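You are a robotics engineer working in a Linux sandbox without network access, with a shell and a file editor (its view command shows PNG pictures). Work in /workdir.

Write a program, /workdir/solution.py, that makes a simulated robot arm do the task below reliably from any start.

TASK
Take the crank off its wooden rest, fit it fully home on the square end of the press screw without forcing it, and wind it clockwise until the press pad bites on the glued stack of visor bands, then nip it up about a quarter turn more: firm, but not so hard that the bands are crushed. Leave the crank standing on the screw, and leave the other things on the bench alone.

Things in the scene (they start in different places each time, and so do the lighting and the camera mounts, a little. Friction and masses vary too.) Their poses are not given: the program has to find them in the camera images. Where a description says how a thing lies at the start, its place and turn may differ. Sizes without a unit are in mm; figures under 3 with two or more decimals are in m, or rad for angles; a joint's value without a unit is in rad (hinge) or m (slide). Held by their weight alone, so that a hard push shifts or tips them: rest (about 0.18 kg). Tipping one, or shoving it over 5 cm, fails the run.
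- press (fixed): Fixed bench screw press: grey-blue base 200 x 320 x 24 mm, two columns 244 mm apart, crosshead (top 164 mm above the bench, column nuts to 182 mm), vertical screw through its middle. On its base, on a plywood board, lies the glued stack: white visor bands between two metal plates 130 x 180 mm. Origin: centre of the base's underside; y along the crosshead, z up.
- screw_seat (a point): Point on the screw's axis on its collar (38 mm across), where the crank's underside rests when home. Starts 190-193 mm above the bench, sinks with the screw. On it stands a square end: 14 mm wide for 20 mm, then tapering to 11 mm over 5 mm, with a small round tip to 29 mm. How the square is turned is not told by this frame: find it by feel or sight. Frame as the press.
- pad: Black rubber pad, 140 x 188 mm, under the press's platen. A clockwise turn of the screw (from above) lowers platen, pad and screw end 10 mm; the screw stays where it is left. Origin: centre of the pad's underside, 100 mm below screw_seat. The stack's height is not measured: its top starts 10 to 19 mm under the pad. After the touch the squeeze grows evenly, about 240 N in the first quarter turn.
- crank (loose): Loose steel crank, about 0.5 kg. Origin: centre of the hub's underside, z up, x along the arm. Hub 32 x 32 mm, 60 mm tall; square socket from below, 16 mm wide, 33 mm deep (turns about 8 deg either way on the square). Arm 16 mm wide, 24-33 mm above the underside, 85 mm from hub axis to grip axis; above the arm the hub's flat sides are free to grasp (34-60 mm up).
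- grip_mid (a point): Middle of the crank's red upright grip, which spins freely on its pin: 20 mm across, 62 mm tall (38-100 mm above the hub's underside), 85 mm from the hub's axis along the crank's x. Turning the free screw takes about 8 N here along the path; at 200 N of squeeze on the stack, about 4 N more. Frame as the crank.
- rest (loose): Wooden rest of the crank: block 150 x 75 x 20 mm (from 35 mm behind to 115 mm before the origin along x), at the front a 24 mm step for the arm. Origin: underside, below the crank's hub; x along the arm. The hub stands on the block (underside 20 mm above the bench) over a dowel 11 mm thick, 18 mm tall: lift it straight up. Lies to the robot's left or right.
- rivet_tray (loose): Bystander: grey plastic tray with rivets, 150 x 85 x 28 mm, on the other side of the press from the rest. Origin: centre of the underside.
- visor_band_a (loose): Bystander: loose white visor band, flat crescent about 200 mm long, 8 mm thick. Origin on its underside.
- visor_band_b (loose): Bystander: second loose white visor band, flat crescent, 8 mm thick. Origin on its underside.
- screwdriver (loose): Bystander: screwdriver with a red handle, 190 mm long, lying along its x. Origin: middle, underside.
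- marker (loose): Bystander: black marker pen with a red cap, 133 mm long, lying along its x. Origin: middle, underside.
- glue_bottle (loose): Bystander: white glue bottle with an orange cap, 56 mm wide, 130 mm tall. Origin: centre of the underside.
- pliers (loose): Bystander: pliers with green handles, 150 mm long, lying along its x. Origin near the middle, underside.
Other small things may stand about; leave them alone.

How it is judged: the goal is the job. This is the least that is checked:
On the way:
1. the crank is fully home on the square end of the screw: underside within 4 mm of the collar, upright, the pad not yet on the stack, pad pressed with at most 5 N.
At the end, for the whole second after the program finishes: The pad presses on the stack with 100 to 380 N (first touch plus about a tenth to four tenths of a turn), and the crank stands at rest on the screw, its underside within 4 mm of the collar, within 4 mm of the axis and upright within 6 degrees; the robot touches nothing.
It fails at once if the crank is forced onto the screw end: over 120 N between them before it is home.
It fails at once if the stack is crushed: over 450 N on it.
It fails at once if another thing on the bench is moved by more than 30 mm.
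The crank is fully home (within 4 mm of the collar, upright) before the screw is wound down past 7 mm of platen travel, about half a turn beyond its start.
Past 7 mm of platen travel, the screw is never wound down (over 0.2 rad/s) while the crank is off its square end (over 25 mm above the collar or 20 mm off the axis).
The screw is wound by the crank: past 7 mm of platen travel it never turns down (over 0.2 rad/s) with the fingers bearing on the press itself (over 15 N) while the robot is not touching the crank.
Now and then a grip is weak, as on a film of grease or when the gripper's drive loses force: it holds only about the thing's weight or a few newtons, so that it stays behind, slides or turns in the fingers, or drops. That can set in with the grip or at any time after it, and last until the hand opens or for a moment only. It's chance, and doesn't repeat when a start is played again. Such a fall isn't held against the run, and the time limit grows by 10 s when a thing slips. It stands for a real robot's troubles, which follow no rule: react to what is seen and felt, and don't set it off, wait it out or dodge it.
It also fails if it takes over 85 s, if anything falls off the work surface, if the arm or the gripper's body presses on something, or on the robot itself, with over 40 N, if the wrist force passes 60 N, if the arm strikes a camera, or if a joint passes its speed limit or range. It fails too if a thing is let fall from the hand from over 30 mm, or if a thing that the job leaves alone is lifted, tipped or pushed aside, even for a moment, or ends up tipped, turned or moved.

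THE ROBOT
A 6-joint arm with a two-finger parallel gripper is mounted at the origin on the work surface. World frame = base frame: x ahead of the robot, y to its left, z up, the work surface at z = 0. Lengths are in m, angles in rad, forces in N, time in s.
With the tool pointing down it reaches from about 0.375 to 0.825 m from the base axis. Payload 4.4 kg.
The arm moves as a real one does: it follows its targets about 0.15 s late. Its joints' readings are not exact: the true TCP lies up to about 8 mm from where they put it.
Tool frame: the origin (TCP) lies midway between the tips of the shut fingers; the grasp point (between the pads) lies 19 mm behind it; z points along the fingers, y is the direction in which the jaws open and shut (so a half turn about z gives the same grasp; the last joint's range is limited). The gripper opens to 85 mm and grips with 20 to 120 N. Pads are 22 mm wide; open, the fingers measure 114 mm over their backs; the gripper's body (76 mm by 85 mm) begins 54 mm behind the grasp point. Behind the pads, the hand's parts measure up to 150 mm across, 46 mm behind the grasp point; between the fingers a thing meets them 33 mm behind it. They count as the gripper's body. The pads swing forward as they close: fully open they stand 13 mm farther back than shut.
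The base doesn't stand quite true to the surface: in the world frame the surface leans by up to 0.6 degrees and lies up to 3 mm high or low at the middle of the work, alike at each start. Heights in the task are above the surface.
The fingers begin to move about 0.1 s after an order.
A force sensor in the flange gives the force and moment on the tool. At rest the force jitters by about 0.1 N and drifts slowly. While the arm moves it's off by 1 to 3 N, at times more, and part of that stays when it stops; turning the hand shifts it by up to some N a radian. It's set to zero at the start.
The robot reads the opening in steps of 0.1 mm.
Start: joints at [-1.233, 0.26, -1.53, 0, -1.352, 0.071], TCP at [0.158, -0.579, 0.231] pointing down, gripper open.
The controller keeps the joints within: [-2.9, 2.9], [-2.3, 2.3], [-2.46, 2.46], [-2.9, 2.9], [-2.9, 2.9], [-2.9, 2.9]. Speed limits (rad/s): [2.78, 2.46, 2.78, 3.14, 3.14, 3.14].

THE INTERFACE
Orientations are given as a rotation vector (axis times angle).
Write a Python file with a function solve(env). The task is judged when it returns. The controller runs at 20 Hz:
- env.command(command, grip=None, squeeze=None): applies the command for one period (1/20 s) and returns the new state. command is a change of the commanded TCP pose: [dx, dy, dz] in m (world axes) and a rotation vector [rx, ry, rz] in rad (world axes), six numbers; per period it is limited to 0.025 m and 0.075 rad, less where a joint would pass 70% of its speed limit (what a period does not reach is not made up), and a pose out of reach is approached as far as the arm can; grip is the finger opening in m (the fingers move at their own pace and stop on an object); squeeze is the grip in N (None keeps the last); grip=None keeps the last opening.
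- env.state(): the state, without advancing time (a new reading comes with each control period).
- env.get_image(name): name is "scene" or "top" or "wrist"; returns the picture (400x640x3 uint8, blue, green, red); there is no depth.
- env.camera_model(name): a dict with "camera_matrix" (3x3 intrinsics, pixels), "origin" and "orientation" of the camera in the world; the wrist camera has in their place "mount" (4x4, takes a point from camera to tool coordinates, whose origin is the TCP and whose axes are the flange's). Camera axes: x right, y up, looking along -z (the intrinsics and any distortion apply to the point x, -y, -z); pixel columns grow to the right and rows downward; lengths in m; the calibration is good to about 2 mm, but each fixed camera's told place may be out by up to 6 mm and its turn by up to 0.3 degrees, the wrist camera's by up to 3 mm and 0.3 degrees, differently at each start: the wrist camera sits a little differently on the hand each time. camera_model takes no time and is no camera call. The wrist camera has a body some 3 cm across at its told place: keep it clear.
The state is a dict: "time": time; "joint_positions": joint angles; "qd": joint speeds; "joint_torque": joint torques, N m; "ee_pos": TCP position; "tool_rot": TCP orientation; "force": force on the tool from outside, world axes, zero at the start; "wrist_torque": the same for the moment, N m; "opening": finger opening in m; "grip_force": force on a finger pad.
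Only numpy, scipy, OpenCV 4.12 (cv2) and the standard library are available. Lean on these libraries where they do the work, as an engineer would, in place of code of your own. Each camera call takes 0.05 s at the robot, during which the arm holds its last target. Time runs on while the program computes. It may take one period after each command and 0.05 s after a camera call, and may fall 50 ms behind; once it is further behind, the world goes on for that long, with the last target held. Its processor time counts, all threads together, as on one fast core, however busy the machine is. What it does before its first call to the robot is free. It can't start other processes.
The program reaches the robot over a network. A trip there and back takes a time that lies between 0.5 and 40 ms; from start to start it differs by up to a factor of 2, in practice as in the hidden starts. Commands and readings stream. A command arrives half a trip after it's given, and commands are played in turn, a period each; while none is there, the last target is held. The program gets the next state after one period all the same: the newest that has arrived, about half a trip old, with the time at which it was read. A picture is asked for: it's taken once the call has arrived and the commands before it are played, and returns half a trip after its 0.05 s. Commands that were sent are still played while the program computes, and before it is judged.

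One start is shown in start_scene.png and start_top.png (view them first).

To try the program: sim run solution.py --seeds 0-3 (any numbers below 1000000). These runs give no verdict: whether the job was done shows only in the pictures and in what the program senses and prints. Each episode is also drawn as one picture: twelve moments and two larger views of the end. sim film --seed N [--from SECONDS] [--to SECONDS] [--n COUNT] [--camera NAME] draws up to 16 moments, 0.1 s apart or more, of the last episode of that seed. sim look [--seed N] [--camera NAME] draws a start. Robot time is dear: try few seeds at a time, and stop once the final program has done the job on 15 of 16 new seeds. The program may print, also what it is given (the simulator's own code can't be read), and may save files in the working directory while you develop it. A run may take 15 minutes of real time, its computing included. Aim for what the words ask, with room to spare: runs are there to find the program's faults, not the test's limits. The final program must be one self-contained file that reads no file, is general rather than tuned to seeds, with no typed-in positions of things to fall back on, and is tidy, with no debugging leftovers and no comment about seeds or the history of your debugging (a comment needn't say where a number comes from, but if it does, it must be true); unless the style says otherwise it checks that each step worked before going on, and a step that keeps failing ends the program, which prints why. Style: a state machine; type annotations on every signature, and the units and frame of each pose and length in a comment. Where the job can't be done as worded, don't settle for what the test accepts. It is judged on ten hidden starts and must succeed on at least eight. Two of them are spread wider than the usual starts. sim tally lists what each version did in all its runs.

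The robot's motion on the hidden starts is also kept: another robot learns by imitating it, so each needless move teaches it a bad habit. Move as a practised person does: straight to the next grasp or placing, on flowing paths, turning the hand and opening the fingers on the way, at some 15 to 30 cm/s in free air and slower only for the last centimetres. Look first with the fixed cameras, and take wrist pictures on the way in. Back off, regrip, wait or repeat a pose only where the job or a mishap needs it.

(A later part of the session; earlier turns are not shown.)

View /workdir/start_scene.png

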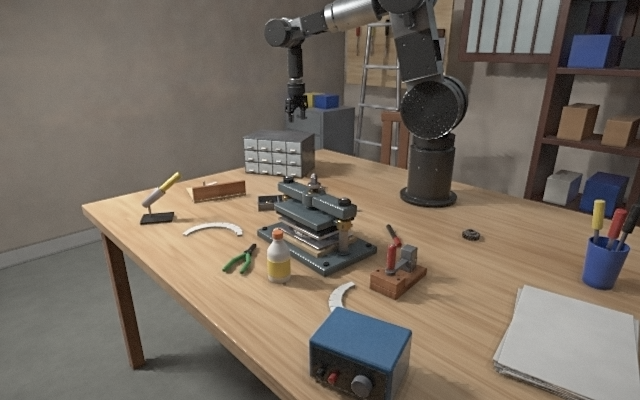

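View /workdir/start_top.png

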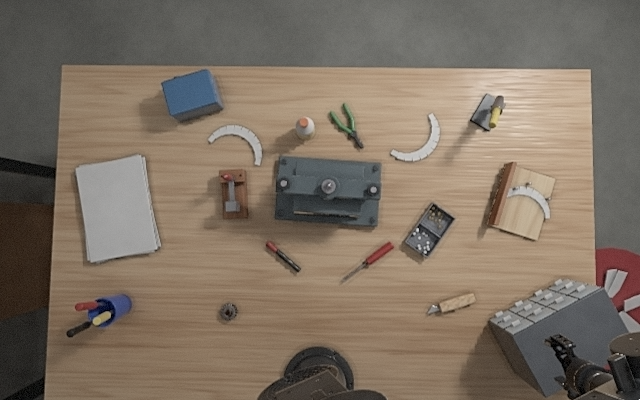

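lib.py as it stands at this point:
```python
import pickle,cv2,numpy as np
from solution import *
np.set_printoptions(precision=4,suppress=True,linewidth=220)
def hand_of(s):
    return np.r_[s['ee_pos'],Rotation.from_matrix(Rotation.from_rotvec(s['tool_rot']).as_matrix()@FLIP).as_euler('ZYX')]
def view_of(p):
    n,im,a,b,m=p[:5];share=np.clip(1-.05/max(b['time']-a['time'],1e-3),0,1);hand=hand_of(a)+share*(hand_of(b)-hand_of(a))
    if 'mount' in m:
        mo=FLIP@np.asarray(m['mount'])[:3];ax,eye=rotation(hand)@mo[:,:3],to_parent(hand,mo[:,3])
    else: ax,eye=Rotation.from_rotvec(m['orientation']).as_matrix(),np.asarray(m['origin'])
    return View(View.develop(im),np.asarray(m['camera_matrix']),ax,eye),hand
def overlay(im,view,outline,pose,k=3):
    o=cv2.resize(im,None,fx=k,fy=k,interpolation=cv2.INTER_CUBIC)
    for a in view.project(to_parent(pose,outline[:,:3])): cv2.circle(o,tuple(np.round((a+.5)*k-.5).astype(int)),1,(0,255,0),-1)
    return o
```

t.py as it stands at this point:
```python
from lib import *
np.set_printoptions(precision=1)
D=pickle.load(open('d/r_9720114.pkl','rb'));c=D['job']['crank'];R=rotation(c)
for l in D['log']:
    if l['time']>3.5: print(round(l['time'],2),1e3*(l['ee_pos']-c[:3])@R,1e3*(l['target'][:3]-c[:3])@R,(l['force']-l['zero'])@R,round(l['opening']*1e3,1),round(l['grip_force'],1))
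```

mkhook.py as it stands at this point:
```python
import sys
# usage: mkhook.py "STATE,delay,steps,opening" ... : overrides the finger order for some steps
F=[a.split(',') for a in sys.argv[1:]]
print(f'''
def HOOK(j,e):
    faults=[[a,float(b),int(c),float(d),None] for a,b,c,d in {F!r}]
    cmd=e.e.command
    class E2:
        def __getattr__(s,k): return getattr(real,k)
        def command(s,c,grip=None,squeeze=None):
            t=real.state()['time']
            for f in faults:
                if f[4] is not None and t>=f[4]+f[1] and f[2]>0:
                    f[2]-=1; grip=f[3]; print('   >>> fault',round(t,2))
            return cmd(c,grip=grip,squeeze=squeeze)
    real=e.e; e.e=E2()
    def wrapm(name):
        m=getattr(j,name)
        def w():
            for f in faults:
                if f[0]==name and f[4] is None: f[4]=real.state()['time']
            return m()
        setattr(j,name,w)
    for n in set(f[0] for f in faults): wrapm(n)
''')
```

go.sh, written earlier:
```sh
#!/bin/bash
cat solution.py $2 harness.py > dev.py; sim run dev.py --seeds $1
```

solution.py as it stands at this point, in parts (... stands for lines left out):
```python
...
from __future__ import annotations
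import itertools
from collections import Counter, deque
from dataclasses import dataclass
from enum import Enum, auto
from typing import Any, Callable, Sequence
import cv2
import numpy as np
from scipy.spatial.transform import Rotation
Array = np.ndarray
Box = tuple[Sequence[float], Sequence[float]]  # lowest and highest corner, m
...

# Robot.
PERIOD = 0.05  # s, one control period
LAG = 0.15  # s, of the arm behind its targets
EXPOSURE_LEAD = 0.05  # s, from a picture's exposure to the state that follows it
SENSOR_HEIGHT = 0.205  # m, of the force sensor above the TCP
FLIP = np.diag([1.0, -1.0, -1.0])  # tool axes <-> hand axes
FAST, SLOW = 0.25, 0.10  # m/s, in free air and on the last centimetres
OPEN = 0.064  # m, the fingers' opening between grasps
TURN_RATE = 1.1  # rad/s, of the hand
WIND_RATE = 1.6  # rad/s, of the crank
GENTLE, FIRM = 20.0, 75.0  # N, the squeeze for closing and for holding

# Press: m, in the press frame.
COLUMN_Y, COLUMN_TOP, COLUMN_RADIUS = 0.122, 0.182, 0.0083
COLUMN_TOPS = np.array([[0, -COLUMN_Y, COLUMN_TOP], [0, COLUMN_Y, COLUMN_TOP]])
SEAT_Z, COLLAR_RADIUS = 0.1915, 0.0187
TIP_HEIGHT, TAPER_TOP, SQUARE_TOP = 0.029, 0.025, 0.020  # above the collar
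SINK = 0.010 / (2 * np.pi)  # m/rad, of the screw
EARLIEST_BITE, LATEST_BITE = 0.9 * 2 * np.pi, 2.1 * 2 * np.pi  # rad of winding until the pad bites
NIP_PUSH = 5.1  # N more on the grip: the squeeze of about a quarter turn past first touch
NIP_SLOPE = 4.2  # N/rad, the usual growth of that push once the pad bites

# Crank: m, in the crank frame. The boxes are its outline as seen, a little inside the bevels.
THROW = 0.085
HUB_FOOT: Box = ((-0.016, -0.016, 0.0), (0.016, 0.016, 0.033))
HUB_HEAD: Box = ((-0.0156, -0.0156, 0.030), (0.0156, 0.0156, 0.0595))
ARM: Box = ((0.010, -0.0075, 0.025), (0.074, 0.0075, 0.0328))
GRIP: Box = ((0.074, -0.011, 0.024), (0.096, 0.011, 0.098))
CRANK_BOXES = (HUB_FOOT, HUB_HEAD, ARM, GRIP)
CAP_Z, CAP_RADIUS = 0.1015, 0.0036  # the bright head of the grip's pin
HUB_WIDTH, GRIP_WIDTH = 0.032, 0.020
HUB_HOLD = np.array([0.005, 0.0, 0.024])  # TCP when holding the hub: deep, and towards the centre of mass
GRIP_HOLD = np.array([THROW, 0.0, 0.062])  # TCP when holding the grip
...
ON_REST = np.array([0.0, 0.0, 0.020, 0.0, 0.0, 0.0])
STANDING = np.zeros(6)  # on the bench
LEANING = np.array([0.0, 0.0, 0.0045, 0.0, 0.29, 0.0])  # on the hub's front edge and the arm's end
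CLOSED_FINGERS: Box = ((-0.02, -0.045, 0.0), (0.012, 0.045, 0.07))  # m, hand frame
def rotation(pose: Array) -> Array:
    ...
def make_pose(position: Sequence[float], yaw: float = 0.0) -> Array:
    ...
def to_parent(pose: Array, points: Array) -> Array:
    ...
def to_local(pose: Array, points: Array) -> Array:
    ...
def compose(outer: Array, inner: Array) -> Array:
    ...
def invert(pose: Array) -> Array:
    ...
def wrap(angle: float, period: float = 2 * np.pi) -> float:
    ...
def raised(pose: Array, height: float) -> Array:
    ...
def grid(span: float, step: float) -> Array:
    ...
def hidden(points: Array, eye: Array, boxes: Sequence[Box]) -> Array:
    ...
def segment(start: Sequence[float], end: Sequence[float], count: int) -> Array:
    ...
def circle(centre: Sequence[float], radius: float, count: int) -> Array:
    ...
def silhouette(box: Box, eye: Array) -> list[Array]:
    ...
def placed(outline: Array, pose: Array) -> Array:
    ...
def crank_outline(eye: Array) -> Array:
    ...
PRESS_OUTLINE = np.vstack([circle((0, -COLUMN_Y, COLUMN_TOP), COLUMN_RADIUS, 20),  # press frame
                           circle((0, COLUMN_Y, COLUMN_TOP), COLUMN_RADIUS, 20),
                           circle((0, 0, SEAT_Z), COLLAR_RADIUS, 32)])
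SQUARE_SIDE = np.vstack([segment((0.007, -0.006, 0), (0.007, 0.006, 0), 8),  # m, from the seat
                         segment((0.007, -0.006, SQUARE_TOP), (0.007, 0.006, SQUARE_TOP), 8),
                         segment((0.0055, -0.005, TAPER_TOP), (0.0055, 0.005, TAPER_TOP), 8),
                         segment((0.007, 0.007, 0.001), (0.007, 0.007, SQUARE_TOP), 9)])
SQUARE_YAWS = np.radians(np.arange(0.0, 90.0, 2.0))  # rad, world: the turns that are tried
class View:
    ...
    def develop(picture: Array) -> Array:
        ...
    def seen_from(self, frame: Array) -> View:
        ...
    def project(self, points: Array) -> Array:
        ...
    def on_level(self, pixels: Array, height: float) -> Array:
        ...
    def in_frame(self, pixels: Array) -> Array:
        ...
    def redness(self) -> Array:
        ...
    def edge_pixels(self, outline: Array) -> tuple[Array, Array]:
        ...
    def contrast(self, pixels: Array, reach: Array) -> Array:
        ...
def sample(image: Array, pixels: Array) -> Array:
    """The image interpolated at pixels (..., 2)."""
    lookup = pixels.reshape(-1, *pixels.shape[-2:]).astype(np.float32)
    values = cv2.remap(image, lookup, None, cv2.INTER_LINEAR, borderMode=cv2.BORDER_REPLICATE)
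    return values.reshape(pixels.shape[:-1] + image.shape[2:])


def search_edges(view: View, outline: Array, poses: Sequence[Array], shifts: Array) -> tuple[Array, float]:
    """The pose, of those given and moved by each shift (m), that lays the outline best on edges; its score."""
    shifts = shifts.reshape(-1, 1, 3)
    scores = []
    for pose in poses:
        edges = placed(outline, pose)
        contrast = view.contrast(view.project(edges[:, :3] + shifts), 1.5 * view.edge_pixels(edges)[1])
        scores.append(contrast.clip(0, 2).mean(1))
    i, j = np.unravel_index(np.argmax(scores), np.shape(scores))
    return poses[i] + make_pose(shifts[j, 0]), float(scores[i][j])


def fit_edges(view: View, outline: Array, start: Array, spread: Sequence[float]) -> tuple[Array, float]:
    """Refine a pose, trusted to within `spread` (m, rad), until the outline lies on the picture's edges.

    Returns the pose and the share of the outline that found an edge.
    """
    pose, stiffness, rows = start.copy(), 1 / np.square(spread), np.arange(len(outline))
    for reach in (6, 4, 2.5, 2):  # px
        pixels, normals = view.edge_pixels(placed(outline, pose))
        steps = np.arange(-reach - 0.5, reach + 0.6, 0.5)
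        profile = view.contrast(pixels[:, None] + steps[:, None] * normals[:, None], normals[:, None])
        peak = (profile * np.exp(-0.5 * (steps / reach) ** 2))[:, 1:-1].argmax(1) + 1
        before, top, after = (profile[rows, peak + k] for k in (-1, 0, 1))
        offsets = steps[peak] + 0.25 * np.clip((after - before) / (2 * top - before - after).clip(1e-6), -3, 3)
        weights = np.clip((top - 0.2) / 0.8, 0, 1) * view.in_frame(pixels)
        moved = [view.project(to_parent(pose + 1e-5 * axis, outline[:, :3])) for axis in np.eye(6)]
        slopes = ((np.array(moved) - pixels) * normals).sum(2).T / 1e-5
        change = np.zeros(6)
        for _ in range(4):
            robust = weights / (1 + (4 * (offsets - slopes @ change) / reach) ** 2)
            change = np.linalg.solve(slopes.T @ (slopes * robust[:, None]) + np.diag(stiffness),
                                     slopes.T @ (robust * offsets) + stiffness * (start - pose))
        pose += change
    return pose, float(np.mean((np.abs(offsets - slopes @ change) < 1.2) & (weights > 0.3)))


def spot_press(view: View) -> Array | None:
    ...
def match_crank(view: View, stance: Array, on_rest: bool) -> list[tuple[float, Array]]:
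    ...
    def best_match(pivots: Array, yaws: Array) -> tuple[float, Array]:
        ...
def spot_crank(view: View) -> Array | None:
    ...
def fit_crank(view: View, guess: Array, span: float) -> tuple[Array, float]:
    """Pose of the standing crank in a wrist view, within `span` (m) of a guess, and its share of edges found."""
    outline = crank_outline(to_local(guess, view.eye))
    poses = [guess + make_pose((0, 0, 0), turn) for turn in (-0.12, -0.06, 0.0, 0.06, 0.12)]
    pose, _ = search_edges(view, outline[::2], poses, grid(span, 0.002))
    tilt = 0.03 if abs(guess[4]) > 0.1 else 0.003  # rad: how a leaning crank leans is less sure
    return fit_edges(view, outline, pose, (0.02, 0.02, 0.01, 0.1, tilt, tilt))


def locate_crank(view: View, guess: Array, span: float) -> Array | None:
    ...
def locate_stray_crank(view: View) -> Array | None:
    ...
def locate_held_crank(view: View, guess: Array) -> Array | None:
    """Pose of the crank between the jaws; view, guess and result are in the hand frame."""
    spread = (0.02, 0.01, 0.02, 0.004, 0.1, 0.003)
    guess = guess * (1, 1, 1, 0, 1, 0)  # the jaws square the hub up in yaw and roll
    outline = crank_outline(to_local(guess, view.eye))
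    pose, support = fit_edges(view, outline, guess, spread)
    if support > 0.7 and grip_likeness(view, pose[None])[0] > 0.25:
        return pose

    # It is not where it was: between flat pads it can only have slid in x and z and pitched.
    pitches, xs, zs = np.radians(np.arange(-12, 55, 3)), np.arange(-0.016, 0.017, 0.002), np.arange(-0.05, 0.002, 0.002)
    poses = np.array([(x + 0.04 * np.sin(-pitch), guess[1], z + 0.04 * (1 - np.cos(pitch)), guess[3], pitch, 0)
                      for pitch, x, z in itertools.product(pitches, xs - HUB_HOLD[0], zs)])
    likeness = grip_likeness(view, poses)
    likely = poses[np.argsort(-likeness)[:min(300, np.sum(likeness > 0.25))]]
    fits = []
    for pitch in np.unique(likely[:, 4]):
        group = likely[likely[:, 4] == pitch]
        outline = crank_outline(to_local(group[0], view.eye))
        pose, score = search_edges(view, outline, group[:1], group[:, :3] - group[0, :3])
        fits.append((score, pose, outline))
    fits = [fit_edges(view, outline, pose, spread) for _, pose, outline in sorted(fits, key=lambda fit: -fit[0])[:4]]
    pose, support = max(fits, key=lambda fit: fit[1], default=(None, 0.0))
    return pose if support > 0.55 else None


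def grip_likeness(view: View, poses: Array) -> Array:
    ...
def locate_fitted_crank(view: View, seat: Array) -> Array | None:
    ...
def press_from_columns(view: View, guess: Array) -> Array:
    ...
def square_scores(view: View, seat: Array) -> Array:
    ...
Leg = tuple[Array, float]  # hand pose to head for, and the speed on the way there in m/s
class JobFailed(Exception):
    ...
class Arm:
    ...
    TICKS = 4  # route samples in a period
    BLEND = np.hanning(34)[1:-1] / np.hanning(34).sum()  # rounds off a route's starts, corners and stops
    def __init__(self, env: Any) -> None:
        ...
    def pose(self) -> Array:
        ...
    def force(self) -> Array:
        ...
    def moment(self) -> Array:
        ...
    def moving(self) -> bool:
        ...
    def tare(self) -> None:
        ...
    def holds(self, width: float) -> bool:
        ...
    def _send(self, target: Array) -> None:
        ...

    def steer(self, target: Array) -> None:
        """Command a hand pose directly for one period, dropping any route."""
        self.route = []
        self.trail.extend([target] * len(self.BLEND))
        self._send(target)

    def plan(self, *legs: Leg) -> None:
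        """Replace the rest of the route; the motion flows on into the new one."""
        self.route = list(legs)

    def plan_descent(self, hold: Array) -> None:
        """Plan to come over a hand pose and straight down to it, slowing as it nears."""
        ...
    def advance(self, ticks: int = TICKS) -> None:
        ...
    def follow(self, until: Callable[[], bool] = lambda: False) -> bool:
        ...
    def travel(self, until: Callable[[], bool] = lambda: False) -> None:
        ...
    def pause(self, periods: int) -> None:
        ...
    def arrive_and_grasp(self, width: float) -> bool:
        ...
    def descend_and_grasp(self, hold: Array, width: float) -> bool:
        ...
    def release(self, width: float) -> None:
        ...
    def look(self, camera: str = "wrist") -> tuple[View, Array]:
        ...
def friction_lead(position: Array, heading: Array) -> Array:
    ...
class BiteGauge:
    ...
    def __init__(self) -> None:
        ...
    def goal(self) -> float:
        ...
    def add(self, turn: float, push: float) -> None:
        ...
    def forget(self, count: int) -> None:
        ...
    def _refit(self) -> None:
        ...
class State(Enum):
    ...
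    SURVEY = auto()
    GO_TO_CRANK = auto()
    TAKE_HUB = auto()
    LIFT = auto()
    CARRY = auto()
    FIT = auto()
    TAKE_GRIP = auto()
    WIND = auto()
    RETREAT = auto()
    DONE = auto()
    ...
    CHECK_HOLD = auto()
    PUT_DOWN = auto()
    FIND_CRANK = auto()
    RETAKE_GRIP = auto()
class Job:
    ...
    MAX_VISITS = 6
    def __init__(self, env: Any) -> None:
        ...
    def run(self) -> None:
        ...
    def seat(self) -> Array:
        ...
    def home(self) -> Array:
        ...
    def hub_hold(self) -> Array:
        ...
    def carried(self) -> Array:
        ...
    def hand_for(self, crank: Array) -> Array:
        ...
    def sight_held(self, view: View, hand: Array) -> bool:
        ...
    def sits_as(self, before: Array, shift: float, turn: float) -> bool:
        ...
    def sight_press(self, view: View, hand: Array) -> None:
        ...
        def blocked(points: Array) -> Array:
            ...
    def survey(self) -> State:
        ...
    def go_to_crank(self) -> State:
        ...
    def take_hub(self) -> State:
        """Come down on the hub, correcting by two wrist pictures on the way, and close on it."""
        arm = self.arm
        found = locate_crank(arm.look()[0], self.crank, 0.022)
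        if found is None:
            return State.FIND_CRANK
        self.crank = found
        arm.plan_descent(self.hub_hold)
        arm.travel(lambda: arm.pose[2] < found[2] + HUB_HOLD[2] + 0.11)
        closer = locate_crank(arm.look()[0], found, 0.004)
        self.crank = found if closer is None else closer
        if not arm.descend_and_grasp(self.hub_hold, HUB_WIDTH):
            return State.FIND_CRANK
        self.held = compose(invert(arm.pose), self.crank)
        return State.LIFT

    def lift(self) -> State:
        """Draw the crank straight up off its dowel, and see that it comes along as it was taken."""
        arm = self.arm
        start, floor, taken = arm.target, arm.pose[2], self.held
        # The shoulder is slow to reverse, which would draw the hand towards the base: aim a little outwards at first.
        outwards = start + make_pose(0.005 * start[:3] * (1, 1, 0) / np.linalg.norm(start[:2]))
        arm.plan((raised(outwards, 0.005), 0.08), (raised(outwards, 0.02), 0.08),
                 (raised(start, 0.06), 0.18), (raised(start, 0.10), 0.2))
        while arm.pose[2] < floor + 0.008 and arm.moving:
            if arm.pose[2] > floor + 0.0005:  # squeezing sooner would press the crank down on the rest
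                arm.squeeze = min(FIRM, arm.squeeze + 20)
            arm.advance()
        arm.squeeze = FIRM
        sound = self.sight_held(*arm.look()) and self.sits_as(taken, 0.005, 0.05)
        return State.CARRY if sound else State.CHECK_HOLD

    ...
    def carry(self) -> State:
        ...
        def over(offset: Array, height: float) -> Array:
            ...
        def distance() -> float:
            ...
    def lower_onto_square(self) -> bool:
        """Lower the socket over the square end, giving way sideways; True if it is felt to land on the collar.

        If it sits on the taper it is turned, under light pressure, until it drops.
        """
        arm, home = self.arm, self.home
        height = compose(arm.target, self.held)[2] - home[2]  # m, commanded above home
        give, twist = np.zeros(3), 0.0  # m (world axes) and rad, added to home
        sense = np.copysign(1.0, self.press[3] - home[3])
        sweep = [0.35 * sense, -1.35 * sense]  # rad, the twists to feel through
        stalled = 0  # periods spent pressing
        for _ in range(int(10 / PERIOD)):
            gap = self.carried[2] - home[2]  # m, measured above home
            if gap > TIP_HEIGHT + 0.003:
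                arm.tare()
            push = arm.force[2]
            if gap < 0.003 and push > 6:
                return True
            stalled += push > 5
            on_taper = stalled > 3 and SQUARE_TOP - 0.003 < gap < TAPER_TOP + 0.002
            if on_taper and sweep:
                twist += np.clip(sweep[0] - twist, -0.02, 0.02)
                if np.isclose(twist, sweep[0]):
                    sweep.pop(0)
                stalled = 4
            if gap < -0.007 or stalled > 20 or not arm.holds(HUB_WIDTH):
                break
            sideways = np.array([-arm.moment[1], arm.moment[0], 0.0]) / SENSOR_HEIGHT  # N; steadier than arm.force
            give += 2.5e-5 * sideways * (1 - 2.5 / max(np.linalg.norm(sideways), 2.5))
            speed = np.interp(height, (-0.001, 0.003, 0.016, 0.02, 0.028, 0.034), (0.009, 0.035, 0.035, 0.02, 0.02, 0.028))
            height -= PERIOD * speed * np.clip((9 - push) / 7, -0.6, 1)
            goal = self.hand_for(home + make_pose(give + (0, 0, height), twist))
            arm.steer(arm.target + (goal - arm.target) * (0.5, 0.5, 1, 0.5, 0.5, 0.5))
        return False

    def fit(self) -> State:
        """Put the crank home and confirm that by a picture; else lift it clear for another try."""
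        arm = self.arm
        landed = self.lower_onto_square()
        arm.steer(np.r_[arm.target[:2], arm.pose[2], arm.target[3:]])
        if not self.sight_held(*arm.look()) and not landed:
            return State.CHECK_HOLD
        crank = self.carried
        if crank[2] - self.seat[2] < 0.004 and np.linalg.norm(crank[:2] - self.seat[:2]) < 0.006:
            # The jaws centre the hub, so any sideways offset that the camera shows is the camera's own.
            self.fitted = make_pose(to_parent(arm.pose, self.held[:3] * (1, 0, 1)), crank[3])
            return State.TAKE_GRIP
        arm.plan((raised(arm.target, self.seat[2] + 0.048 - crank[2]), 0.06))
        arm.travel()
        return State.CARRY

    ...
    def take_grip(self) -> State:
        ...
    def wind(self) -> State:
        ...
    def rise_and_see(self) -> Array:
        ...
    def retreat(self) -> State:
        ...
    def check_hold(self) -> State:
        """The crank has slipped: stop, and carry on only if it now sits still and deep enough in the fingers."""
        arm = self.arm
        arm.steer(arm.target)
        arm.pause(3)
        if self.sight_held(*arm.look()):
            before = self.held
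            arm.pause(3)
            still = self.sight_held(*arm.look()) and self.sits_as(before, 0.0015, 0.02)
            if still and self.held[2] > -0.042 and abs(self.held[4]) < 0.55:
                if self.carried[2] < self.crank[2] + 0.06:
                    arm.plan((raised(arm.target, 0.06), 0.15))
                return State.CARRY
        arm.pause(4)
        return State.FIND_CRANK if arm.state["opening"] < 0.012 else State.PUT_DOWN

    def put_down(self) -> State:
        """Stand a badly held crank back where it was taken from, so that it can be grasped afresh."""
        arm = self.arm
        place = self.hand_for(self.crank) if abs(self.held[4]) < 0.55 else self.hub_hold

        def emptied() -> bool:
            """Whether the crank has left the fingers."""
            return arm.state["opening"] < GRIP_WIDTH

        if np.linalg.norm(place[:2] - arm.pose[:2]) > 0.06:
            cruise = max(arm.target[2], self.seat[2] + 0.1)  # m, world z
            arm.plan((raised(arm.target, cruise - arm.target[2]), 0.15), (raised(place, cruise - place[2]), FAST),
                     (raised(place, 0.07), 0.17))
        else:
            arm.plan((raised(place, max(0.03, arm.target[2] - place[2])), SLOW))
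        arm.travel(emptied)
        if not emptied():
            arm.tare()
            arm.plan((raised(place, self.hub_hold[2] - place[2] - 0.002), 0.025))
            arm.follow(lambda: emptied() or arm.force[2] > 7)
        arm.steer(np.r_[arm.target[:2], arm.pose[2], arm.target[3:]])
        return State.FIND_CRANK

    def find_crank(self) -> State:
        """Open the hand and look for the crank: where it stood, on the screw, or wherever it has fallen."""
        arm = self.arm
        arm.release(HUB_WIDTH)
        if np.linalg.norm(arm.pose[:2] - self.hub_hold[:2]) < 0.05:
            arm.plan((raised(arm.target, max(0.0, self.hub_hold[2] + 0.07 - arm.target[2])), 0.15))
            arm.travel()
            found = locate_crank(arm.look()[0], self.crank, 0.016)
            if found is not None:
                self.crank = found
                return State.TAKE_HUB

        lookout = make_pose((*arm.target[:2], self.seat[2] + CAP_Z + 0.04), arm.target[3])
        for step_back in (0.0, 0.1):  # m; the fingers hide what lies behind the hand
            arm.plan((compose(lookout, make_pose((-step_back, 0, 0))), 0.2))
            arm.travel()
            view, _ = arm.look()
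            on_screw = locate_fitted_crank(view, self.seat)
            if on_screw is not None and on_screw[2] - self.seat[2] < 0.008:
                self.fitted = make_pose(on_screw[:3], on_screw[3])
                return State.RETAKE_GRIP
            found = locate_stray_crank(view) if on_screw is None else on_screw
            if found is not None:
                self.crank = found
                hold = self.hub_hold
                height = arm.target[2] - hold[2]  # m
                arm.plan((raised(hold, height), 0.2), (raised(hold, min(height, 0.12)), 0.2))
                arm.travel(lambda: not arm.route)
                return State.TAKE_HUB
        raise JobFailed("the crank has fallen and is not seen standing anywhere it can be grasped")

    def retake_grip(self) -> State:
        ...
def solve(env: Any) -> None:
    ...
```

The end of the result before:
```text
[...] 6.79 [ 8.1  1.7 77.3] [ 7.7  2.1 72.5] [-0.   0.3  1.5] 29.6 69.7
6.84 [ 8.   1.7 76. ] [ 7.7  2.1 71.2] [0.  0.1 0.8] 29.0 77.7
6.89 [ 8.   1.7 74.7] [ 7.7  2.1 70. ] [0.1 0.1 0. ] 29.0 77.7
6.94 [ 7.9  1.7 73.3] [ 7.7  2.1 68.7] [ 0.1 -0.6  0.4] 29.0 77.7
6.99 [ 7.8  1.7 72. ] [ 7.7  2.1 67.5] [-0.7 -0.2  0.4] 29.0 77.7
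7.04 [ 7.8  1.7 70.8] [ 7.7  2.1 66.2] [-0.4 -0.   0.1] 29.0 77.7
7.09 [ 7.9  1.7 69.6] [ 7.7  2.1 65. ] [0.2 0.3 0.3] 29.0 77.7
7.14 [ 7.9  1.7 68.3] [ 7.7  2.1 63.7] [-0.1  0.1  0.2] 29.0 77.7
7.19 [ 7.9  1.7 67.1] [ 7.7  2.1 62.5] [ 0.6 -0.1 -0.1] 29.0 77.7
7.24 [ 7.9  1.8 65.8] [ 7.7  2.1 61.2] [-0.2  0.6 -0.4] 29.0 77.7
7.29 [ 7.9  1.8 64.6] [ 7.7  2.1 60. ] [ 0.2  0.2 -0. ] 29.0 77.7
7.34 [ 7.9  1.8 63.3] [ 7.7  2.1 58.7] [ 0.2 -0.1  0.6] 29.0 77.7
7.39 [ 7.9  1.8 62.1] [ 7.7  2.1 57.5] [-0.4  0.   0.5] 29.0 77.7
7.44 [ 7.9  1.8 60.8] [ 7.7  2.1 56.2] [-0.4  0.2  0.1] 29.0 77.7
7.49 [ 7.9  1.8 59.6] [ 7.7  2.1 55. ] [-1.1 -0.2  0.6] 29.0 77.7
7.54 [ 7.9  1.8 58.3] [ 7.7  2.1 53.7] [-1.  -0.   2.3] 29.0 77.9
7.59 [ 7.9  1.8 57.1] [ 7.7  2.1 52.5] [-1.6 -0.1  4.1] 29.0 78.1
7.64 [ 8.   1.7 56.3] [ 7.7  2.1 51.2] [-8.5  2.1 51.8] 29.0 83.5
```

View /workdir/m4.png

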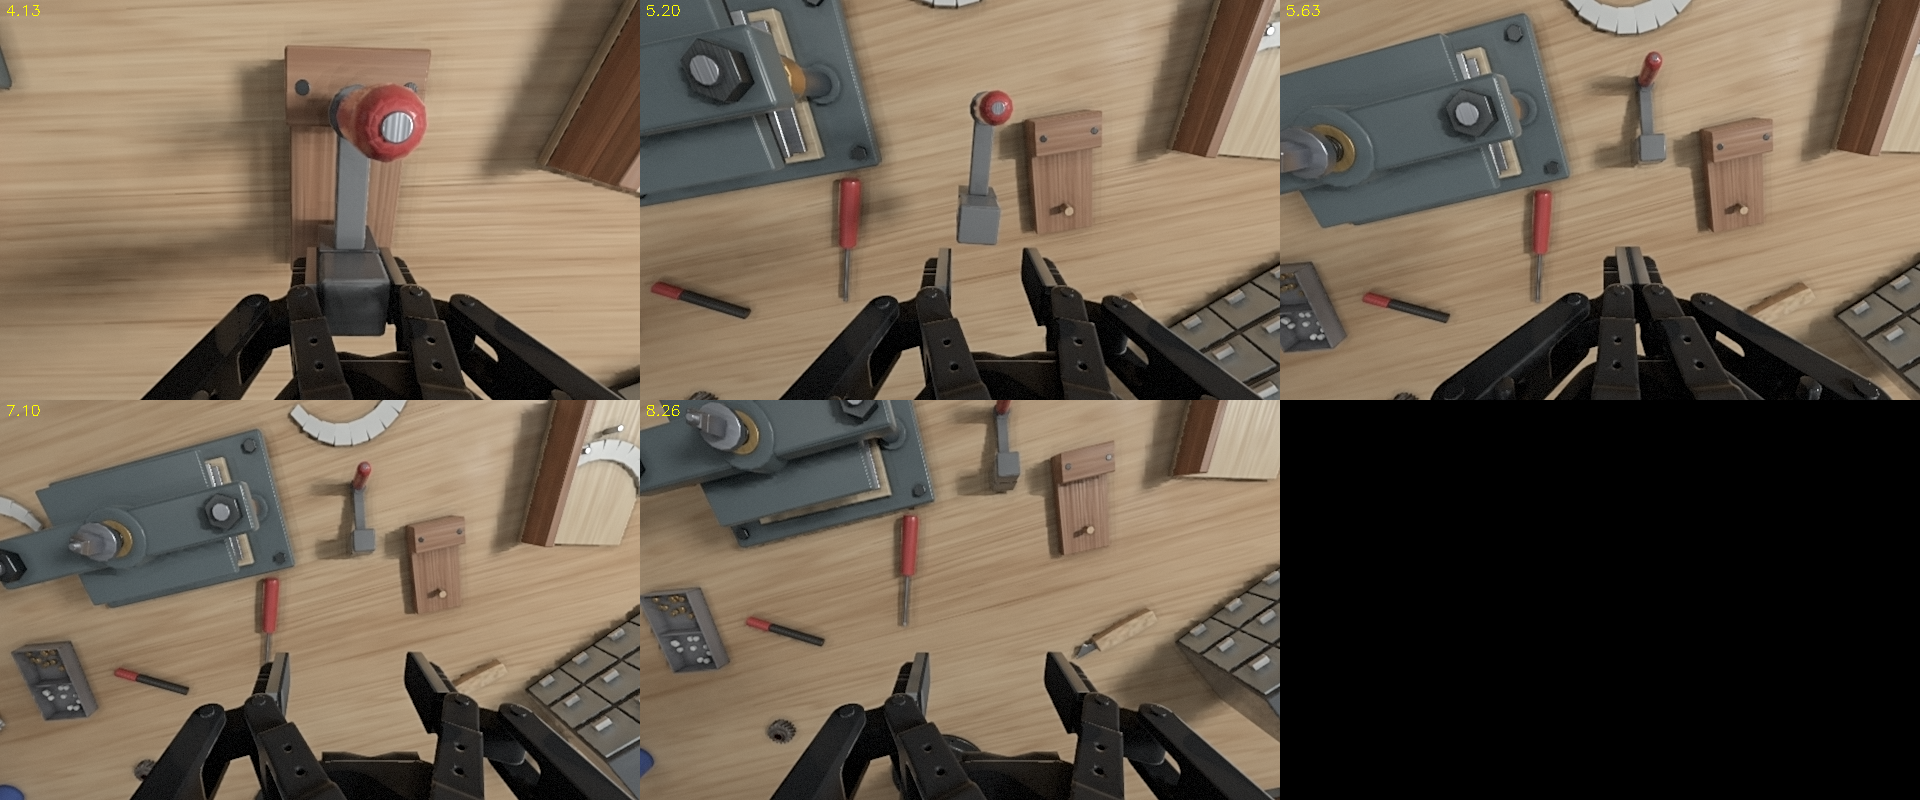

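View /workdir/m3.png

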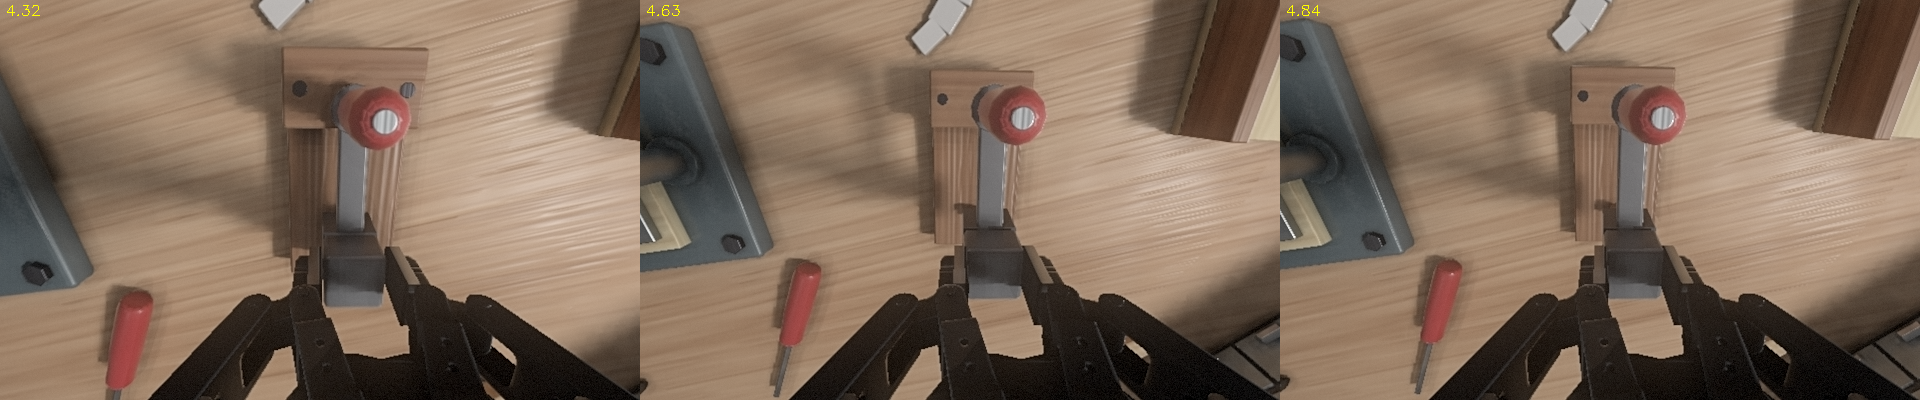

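```bash
cd /workdir; cat > t.py <<'E'
from lib import *
P=pickle.load(open('d/r_9697927.pkl','rb'))['pics'];c=[]
for k in (5,6):
  v,h=view_of(P[k])
  for pitch,z in ((.29,.0045),(.29,.015),(.4,.008)):
    st=LEANING.copy();st[4]=pitch;st[2]=z;g=match_crank(v,st,False)[0][1];o=crank_outline(to_local(g,v.eye))
    p,s=fit_crank(v,g,.008);print(g,p,s,grip_likeness(v,p[None]));u,w=(v.project(to_parent(p,[.05,0,.03]))*6).astype(int)
    c.append(overlay(P[k][1],v,o,p,6)[w-430:w+400,u-150:u+170])
cv2.imwrite('m.png',np.hstack(c))
E
python3 t.py
```

View /workdir/m.png

```text
[ 0.5587 -0.2644  0.0045 -0.2094  0.29    0.    ] [ 0.5521 -0.2612  0.0019 -0.2103  0.2976  0.0052] 0.8111888111888111 [0.3356]
[ 0.5581 -0.2623  0.015  -0.2094  0.29    0.    ] [ 0.5522 -0.261   0.0025 -0.2103  0.2947  0.0053] 0.8194444444444444 [0.3361]
[ 0.5495 -0.2613  0.008  -0.2443  0.4     0.    ] [ 0.5505 -0.2618 -0.0005 -0.2157  0.3303  0.0017] 0.8085106382978723 [0.342]
[ 0.5599 -0.26    0.0045 -0.2793  0.29    0.    ] [ 0.5492 -0.2639 -0.0097 -0.1968  0.3124 -0.0268] 0.7272727272727273 [0.0386]
[ 0.5594 -0.2583  0.015  -0.2793  0.29    0.    ] [ 0.5517 -0.2609 -0.0003 -0.2162  0.2996 -0.0069] 0.7272727272727273 [0.2357]
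[ 0.5489 -0.2577  0.008  -0.2443  0.4     0.    ] [ 0.5487 -0.2619 -0.0079 -0.218   0.3579 -0.0029] 0.7588652482269503 [0.2432]
```

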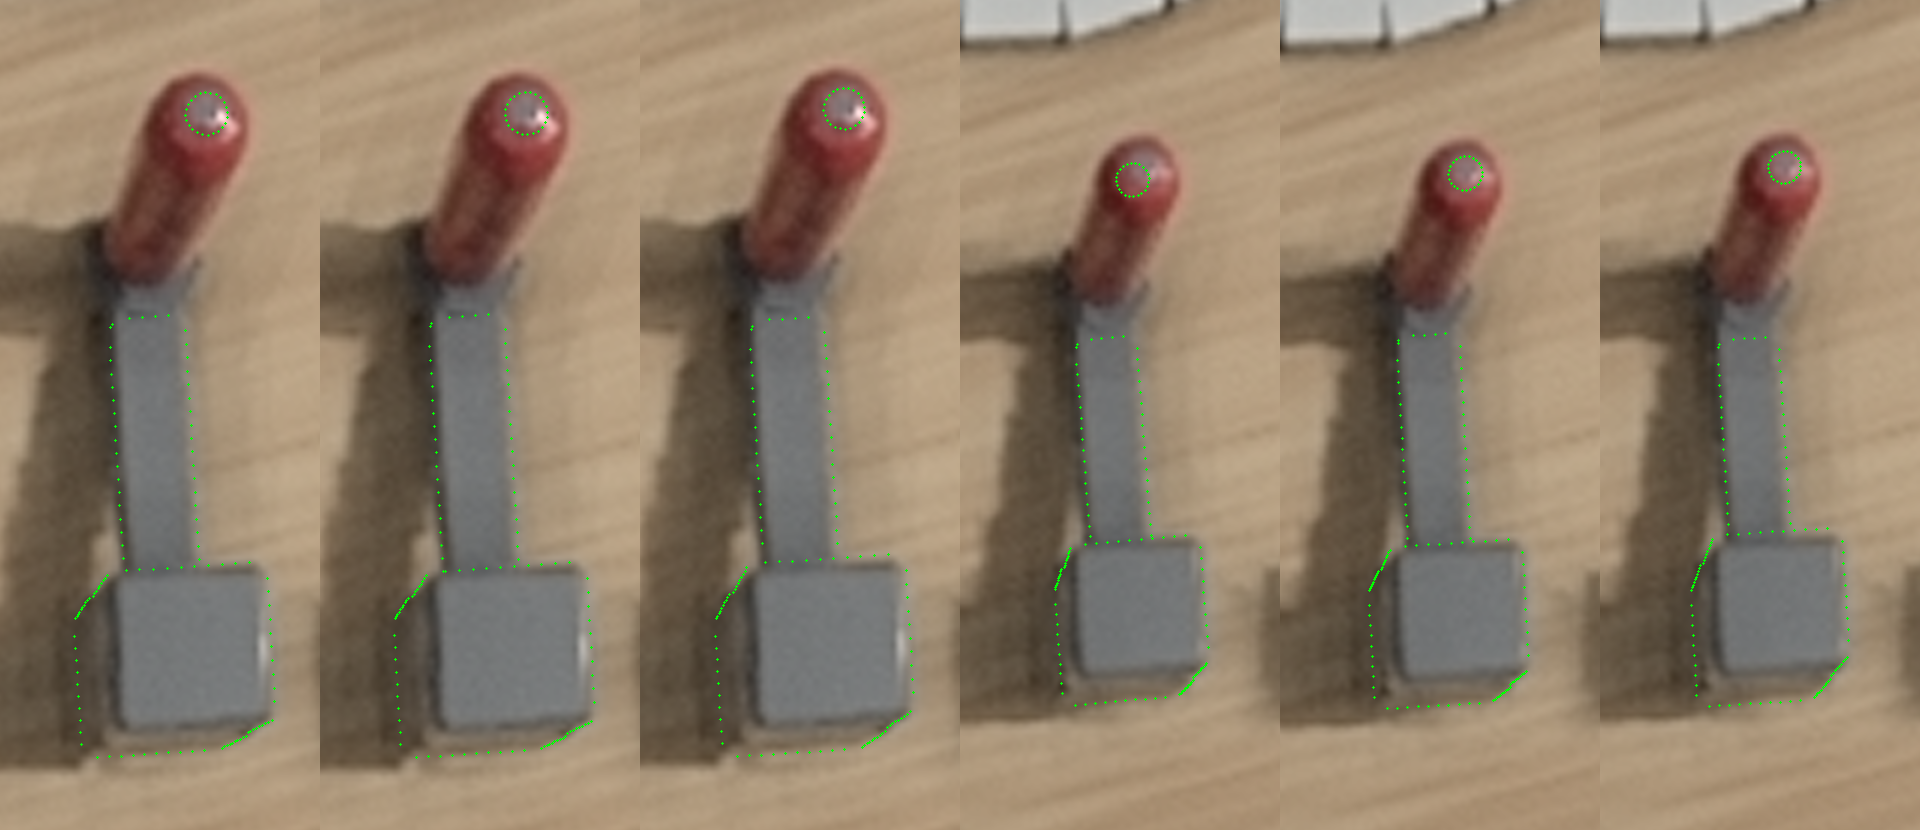

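```bash
cd /workdir; python3 - <<'E'
s=open('solution.py').read()
i=s.index("def search_edges");j=s.index("def fit_edges")
s=s[:i]+'''def edge_scores(view: View, outline: Array, pose: Array, shifts: Array) -> Array:
    """How well the outline lies on the picture's edges at the pose moved by each shift (m)."""
    edges = placed(outline, pose)
    contrast = view.contrast(view.project(edges[:, :3] + shifts[:, None]), 1.5 * view.edge_pixels(edges)[1])
    return contrast.clip(0, 2).mean(1)


'''+s[j:]
s=s.replace('''    poses = [guess + make_pose((0, 0, 0), turn) for turn in (-0.12, -0.06, 0.0, 0.06, 0.12)]
    pose, _ = search_edges(view, outline[::2], poses, grid(span, 0.002))
''','''    shifts = grid(span, 0.002).reshape(-1, 3)
    turned = [guess + make_pose((0, 0, 0), turn) for turn in (-0.12, -0.06, 0.0, 0.06, 0.12)]
    poses = np.vstack([pose + np.pad(shifts, ((0, 0), (0, 3))) for pose in turned])
    scores = np.concatenate([edge_scores(view, outline[::3], pose, shifts) for pose in turned])
    likely = np.argsort(-scores)[:200]
    pose = poses[likely[np.argmax(scores[likely] + 0.5 * grip_likeness(view, poses[likely]))]]
''')
s=s.replace('''        pose, score = search_edges(view, outline, group[:1], group[:, :3] - group[0, :3])
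        fits.append((score, pose, outline))''','''        scores = edge_scores(view, outline, group[0], group[:, :3] - group[0, :3])
        fits.append((scores.max(), group[scores.argmax()], outline))''')
s=s.replace('''        lookout = make_pose((*arm.target[:2], self.seat[2] + CAP_Z + 0.04), arm.target[3])
''','''        over_screw = np.linalg.norm(arm.pose[:2] - self.seat[:2]) < 0.13
        height = self.seat[2] + (CAP_Z + 0.045 if over_screw else TIP_HEIGHT + 0.04)  # m, world z
        lookout = make_pose((*arm.target[:2], height), arm.target[3])
''')
s=s.replace('''                self.crank = found
                hold = self.hub_hold
                height = arm.target[2] - hold[2]  # m
                arm.plan((raised(hold, height), 0.2), (raised(hold, min(height, 0.12)), 0.2))
''','''                if on_screw is None and np.all(np.abs(to_local(self.press, found[:3])[:2]) < (0.11, 0.21)):
                    raise JobFailed("the crank has fallen too near the press for the hand to reach it")
                self.crank = found
                hold = self.hub_hold
                arm.plan((raised(hold, height - hold[2]), 0.2), (raised(hold, min(height - hold[2], 0.14)), 0.2))
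''')
i=s.index("        if np.linalg.norm(place[:2] - arm.pose[:2]) > 0.06:");j=s.index("    def find_crank")
s=s[:i]+'''        if np.linalg.norm(place[:2] - arm.pose[:2]) > 0.06:
            cruise = max(arm.target[2], self.seat[2] + 0.1)  # m, world z
            arm.plan((raised(arm.target, cruise - arm.target[2]), 0.15), (raised(place, cruise - place[2]), FAST),
                     (raised(place, 0.09), 0.17))
        arm.plan(*arm.route, (raised(place, 0.035), 0.07))
        arm.travel(emptied)
        arm.tare()
        arm.squeeze = GENTLE  # the pads slide before the landing can get hard
        arm.plan((raised(place, self.hub_hold[2] - place[2] - 0.002), LANDING))
        arm.follow(lambda: emptied() or arm.force[2] > 7)
        arm.halt()
        return State.FIND_CRANK

'''+s[j:]
s=s.replace("        arm.steer(np.r_[arm.target[:2], arm.pose[2], arm.target[3:]])\n","        arm.halt()\n")
s=s.replace('''    def plan(self, *legs''','''    def halt(self) -> None:
        """Stop a descent at the height that the hand has reached."""
        self.steer(raised(self.target, self.pose[2] - self.target[2]))

    def plan(self, *legs''')
s=s.replace("FAST, SLOW = 0.25, 0.10  # m/s, in free air and on the last centimetres","FAST, SLOW = 0.25, 0.10  # m/s, in free air and on the last centimetres\nLANDING = 0.015  # m/s, where steel may be met: the arm is heavy and stiff")
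s=s.replace("speed = np.interp(height, (-0.001, 0.003, 0.016, 0.02, 0.028, 0.034), (0.009, 0.035, 0.035, 0.02, 0.02, 0.028))",
 "speed = np.interp(height, *DESCENT)")
s=s.replace("# Crank: m, in","# Speeds (m/s) at heights (m) above the collar: slow where the tip, the taper or the collar may be met.\nDESCENT = ((0.0, 0.005, 0.016, 0.019, 0.028, 0.034), (0.009, 0.04, 0.04, 0.018, 0.018, 0.028))\n\n# Crank: m, in")
s=s.replace("        stalled = 0  # periods spent pressing\n","        stalled = 0  # periods spent pressing\n        arm.squeeze = GENTLE  # the pads slide before the crank can be forced\n")
s=s.replace("        arm.plan((raised(arm.target, self.seat[2] + 0.048 - crank[2]), 0.06))\n","        arm.squeeze = FIRM\n        arm.plan((raised(arm.target, self.seat[2] + 0.048 - crank[2]), 0.06))\n")
s=s.replace('''        arm.steer(arm.target)
        arm.pause(3)
''','''        arm.steer(arm.target)
        arm.squeeze = FIRM
        arm.pause(3)
''')
open('solution.py','w').write(s)
E
cat > t.py <<'E'
from lib import *
import glob,time
P=pickle.load(open('d/r_9697927.pkl','rb'))['pics']
for k in (5,6,7): print(locate_stray_crank(view_of(P[k])[0]))
for fn in sorted(glob.glob('d/r_*.pkl'))[-12:]:
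    P=pickle.load(open(fn,'rb'))['pics'];v,h=view_of(P[1]);t=time.time();a=locate_crank(v,P[1][6],.022);t=time.time()-t;print(a,round(t,3),locate_stray_crank(v)-a)
E
python3 t.py
(python3 mkhook.py carry,0.7,4,0.04; echo VERB=True) > h.py; ./go.sh 10 h.py | grep -v '>>>';  (python3 mkhook.py lift,0.0,11,0.035; echo VERB=True) > h.py; ./go.sh 9 h.py | grep -v '>>>'
```

```text
[ 0.5521 -0.2612  0.0019 -0.2103  0.2976  0.0052]
None
None
[ 0.3626  0.2641  0.0236  0.2164 -0.0002 -0.0005] 0.021 [ 0.      0.      0.      0.0002 -0.      0.    ]
[ 0.4157  0.3633  0.0223  0.173  -0.0002 -0.0002] 0.021 [ 0.0001 -0.0002  0.0003  0.0031 -0.0001  0.    ]
[ 0.4228  0.309   0.025   0.3352 -0.0001  0.001 ] 0.022 [-0.0003  0.0008 -0.0001 -0.0119  0.0002 -0.0012]
[ 0.5612  0.2298  0.022   0.0221  0.     -0.0008] 0.022 [ 0.     -0.      0.      0.0001  0.     -0.    ]
[ 0.3988  0.4118  0.0258 -0.6144  0.0004  0.0011] 0.021 [-0.     -0.      0.      0.0001  0.     -0.    ]
[ 0.5602 -0.3469  0.0259  0.9127  0.     -0.0009] 0.022 [ 0.      0.      0.0001  0.0001 -0.     -0.0001]
[0.4158 0.3624 0.0229 0.1814 0.0002 0.0003] 0.023 [ 0.      0.0004  0.0003 -0.0072 -0.0001 -0.0005]
[ 0.3827  0.3354  0.0259 -0.1625  0.0005  0.001 ] 0.022 [-0.     -0.     -0.      0.0002  0.0001 -0.0003]
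[ 0.4494 -0.371   0.021  -0.0318  0.0004 -0.0015] 0.022 [-0.      0.0001 -0.0001  0.0001  0.0001  0.0005]
[ 0.5602 -0.3469  0.0259  0.9132  0.     -0.0006] 0.034 [-0.      0.      0.     -0.0004 -0.      0.    ]
[ 0.4495 -0.3709  0.0218 -0.032  -0.     -0.0012] 0.022 [ 0.      0.0001 -0.0001 -0.0005  0.      0.0004]
[ 0.4711 -0.3286  0.0225 -0.238  -0.     -0.0007] 0.022 [-0.0001  0.0002 -0.0005 -0.0023  0.0003  0.0004]
seed 10: ran (9.22 s, 0.38 s of it while the program computed)
  peaks (forces smoothed over 0.04 s; joint_speed as a share of its limit): {'wrist_N': 10.68, 'joint_speed': 0.24}
  printed:
      0.0 s  SURVEY
      0.1 s  GO_TO_CRANK
      1.7 s  TAKE_HUB
          crank [ 0.4496 -0.3709  0.0214 -0.0317  0.     -0.0013] [0.92]
          crank [ 0.448  -0.3723  0.0213 -0.0436  0.0017 -0.0036] [0.87]
      3.4 s  LIFT
          held [-0.0094  0.0012 -0.0271 -0.0129  0.0369  0.0033] [0.63, 0.66, 0.75, 0.64, 0.61]
      4.1 s  CARRY
          held None [0.26, 0.14, 0.2, 0.22, 0.18]
      5.2 s  CHECK_HOLD
      5.7 s  FIND_CRANK
          onscrew None []
          stray None [0.55, 0.24, 0.63, 0.26, 0.2, 0.15]
          onscrew None []
          stray None [0.3, 0.09, 0.38, 0.16, 0.16, 0.18]
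    Stopped: the crank has fallen and is not seen standing anywhere it can be grasped
    LOG d/r_9824074.pkl squares [] min support {}
       held [-0.0094  0.0012 -0.0271 -0.0129  0.0369  0.0033] fitted-home [-0.658  -0.     -0.1915  0.174 ] bite 2.1 slope 4.2 level 0.0
seed 10 drawn, picture: /workdir/pics/film_23_10.png
1 run
seed 9: ran (27.39 s, 0.18 s of it while the program computed)
  peaks (forces smoothed over 0.04 s; joint_speed as a share of its limit): {'wrist_N': 24.07, 'joint_speed': 0.24}
  printed:
      0.0 s  SURVEY
      0.1 s  GO_TO_CRANK
      2.0 s  TAKE_HUB
          crank [ 0.4711 -0.3286  0.0225 -0.238  -0.     -0.0007] [0.82]
          crank [ 0.47   -0.3287  0.0221 -0.2559  0.0014 -0.0022] [0.81]
      3.6 s  LIFT
          held [-0.0044  0.     -0.0426 -0.0025 -0.008  -0.0008] [0.45, 0.74, 0.73, 0.77, 0.66]
      4.4 s  CHECK_HOLD
          held [-0.0078 -0.0022 -0.0533 -0.0032  0.0275 -0.0005] [0.81]
          held [-0.0075 -0.0021 -0.0532 -0.0022  0.0253  0.0004] [0.79]
      5.1 s  PUT_DOWN
      7.4 s  FIND_CRANK
          crank [ 0.4751 -0.3271  0.0231 -0.2521  0.0024 -0.004 ] [0.82]
      8.3 s  TAKE_HUB
          crank [ 0.4748 -0.3272  0.023  -0.2509  0.0033 -0.0051] [0.81]
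          crank [ 0.4748 -0.3272  0.0231 -0.2532  0.0042 -0.0063] [0.8]
      9.7 s  LIFT
          held [-0.0053 -0.0007 -0.0249  0.0001  0.0005  0.0016] [0.82]
     10.5 s  CARRY
          held [-0.0062 -0.001  -0.0253 -0.0024  0.0095 -0.0001] [0.78]
          held [-0.0063 -0.001  -0.0253 -0.0027  0.0105  0.0001] [0.78]
          held [-0.0061 -0.001  -0.0252 -0.0025  0.0091 -0.    ] [0.82]
          held [-0.0058 -0.0009 -0.0253 -0.0026  0.0062 -0.    ] [0.85]
     13.3 s  FIT
          held [-0.0054 -0.0007 -0.0249 -0.0018  0.0033  0.0008] [0.73]
     15.5 s  TAKE_GRIP
     17.1 s  WIND
     24.9 s  RETREAT
          onscrew [ 0.5893  0.026   0.1755  1.6154  0.0009 -0.0007] [0.68]
    Done after 1.80 turns: the nip added 4.8 N at the grip
    LOG d/r_9880488.pkl squares [24, 16, 18] min support {}
       held [-0.0054 -0.0007 -0.0249 -0.0018  0.0033  0.0008] fitted-home [-0.0001  0.0007 -0.0018  0.0013] bite 1.65 slope 4.48 level 8.7
seed 9 drawn, picture: /workdir/pics/film_24_9.png
1 run
```

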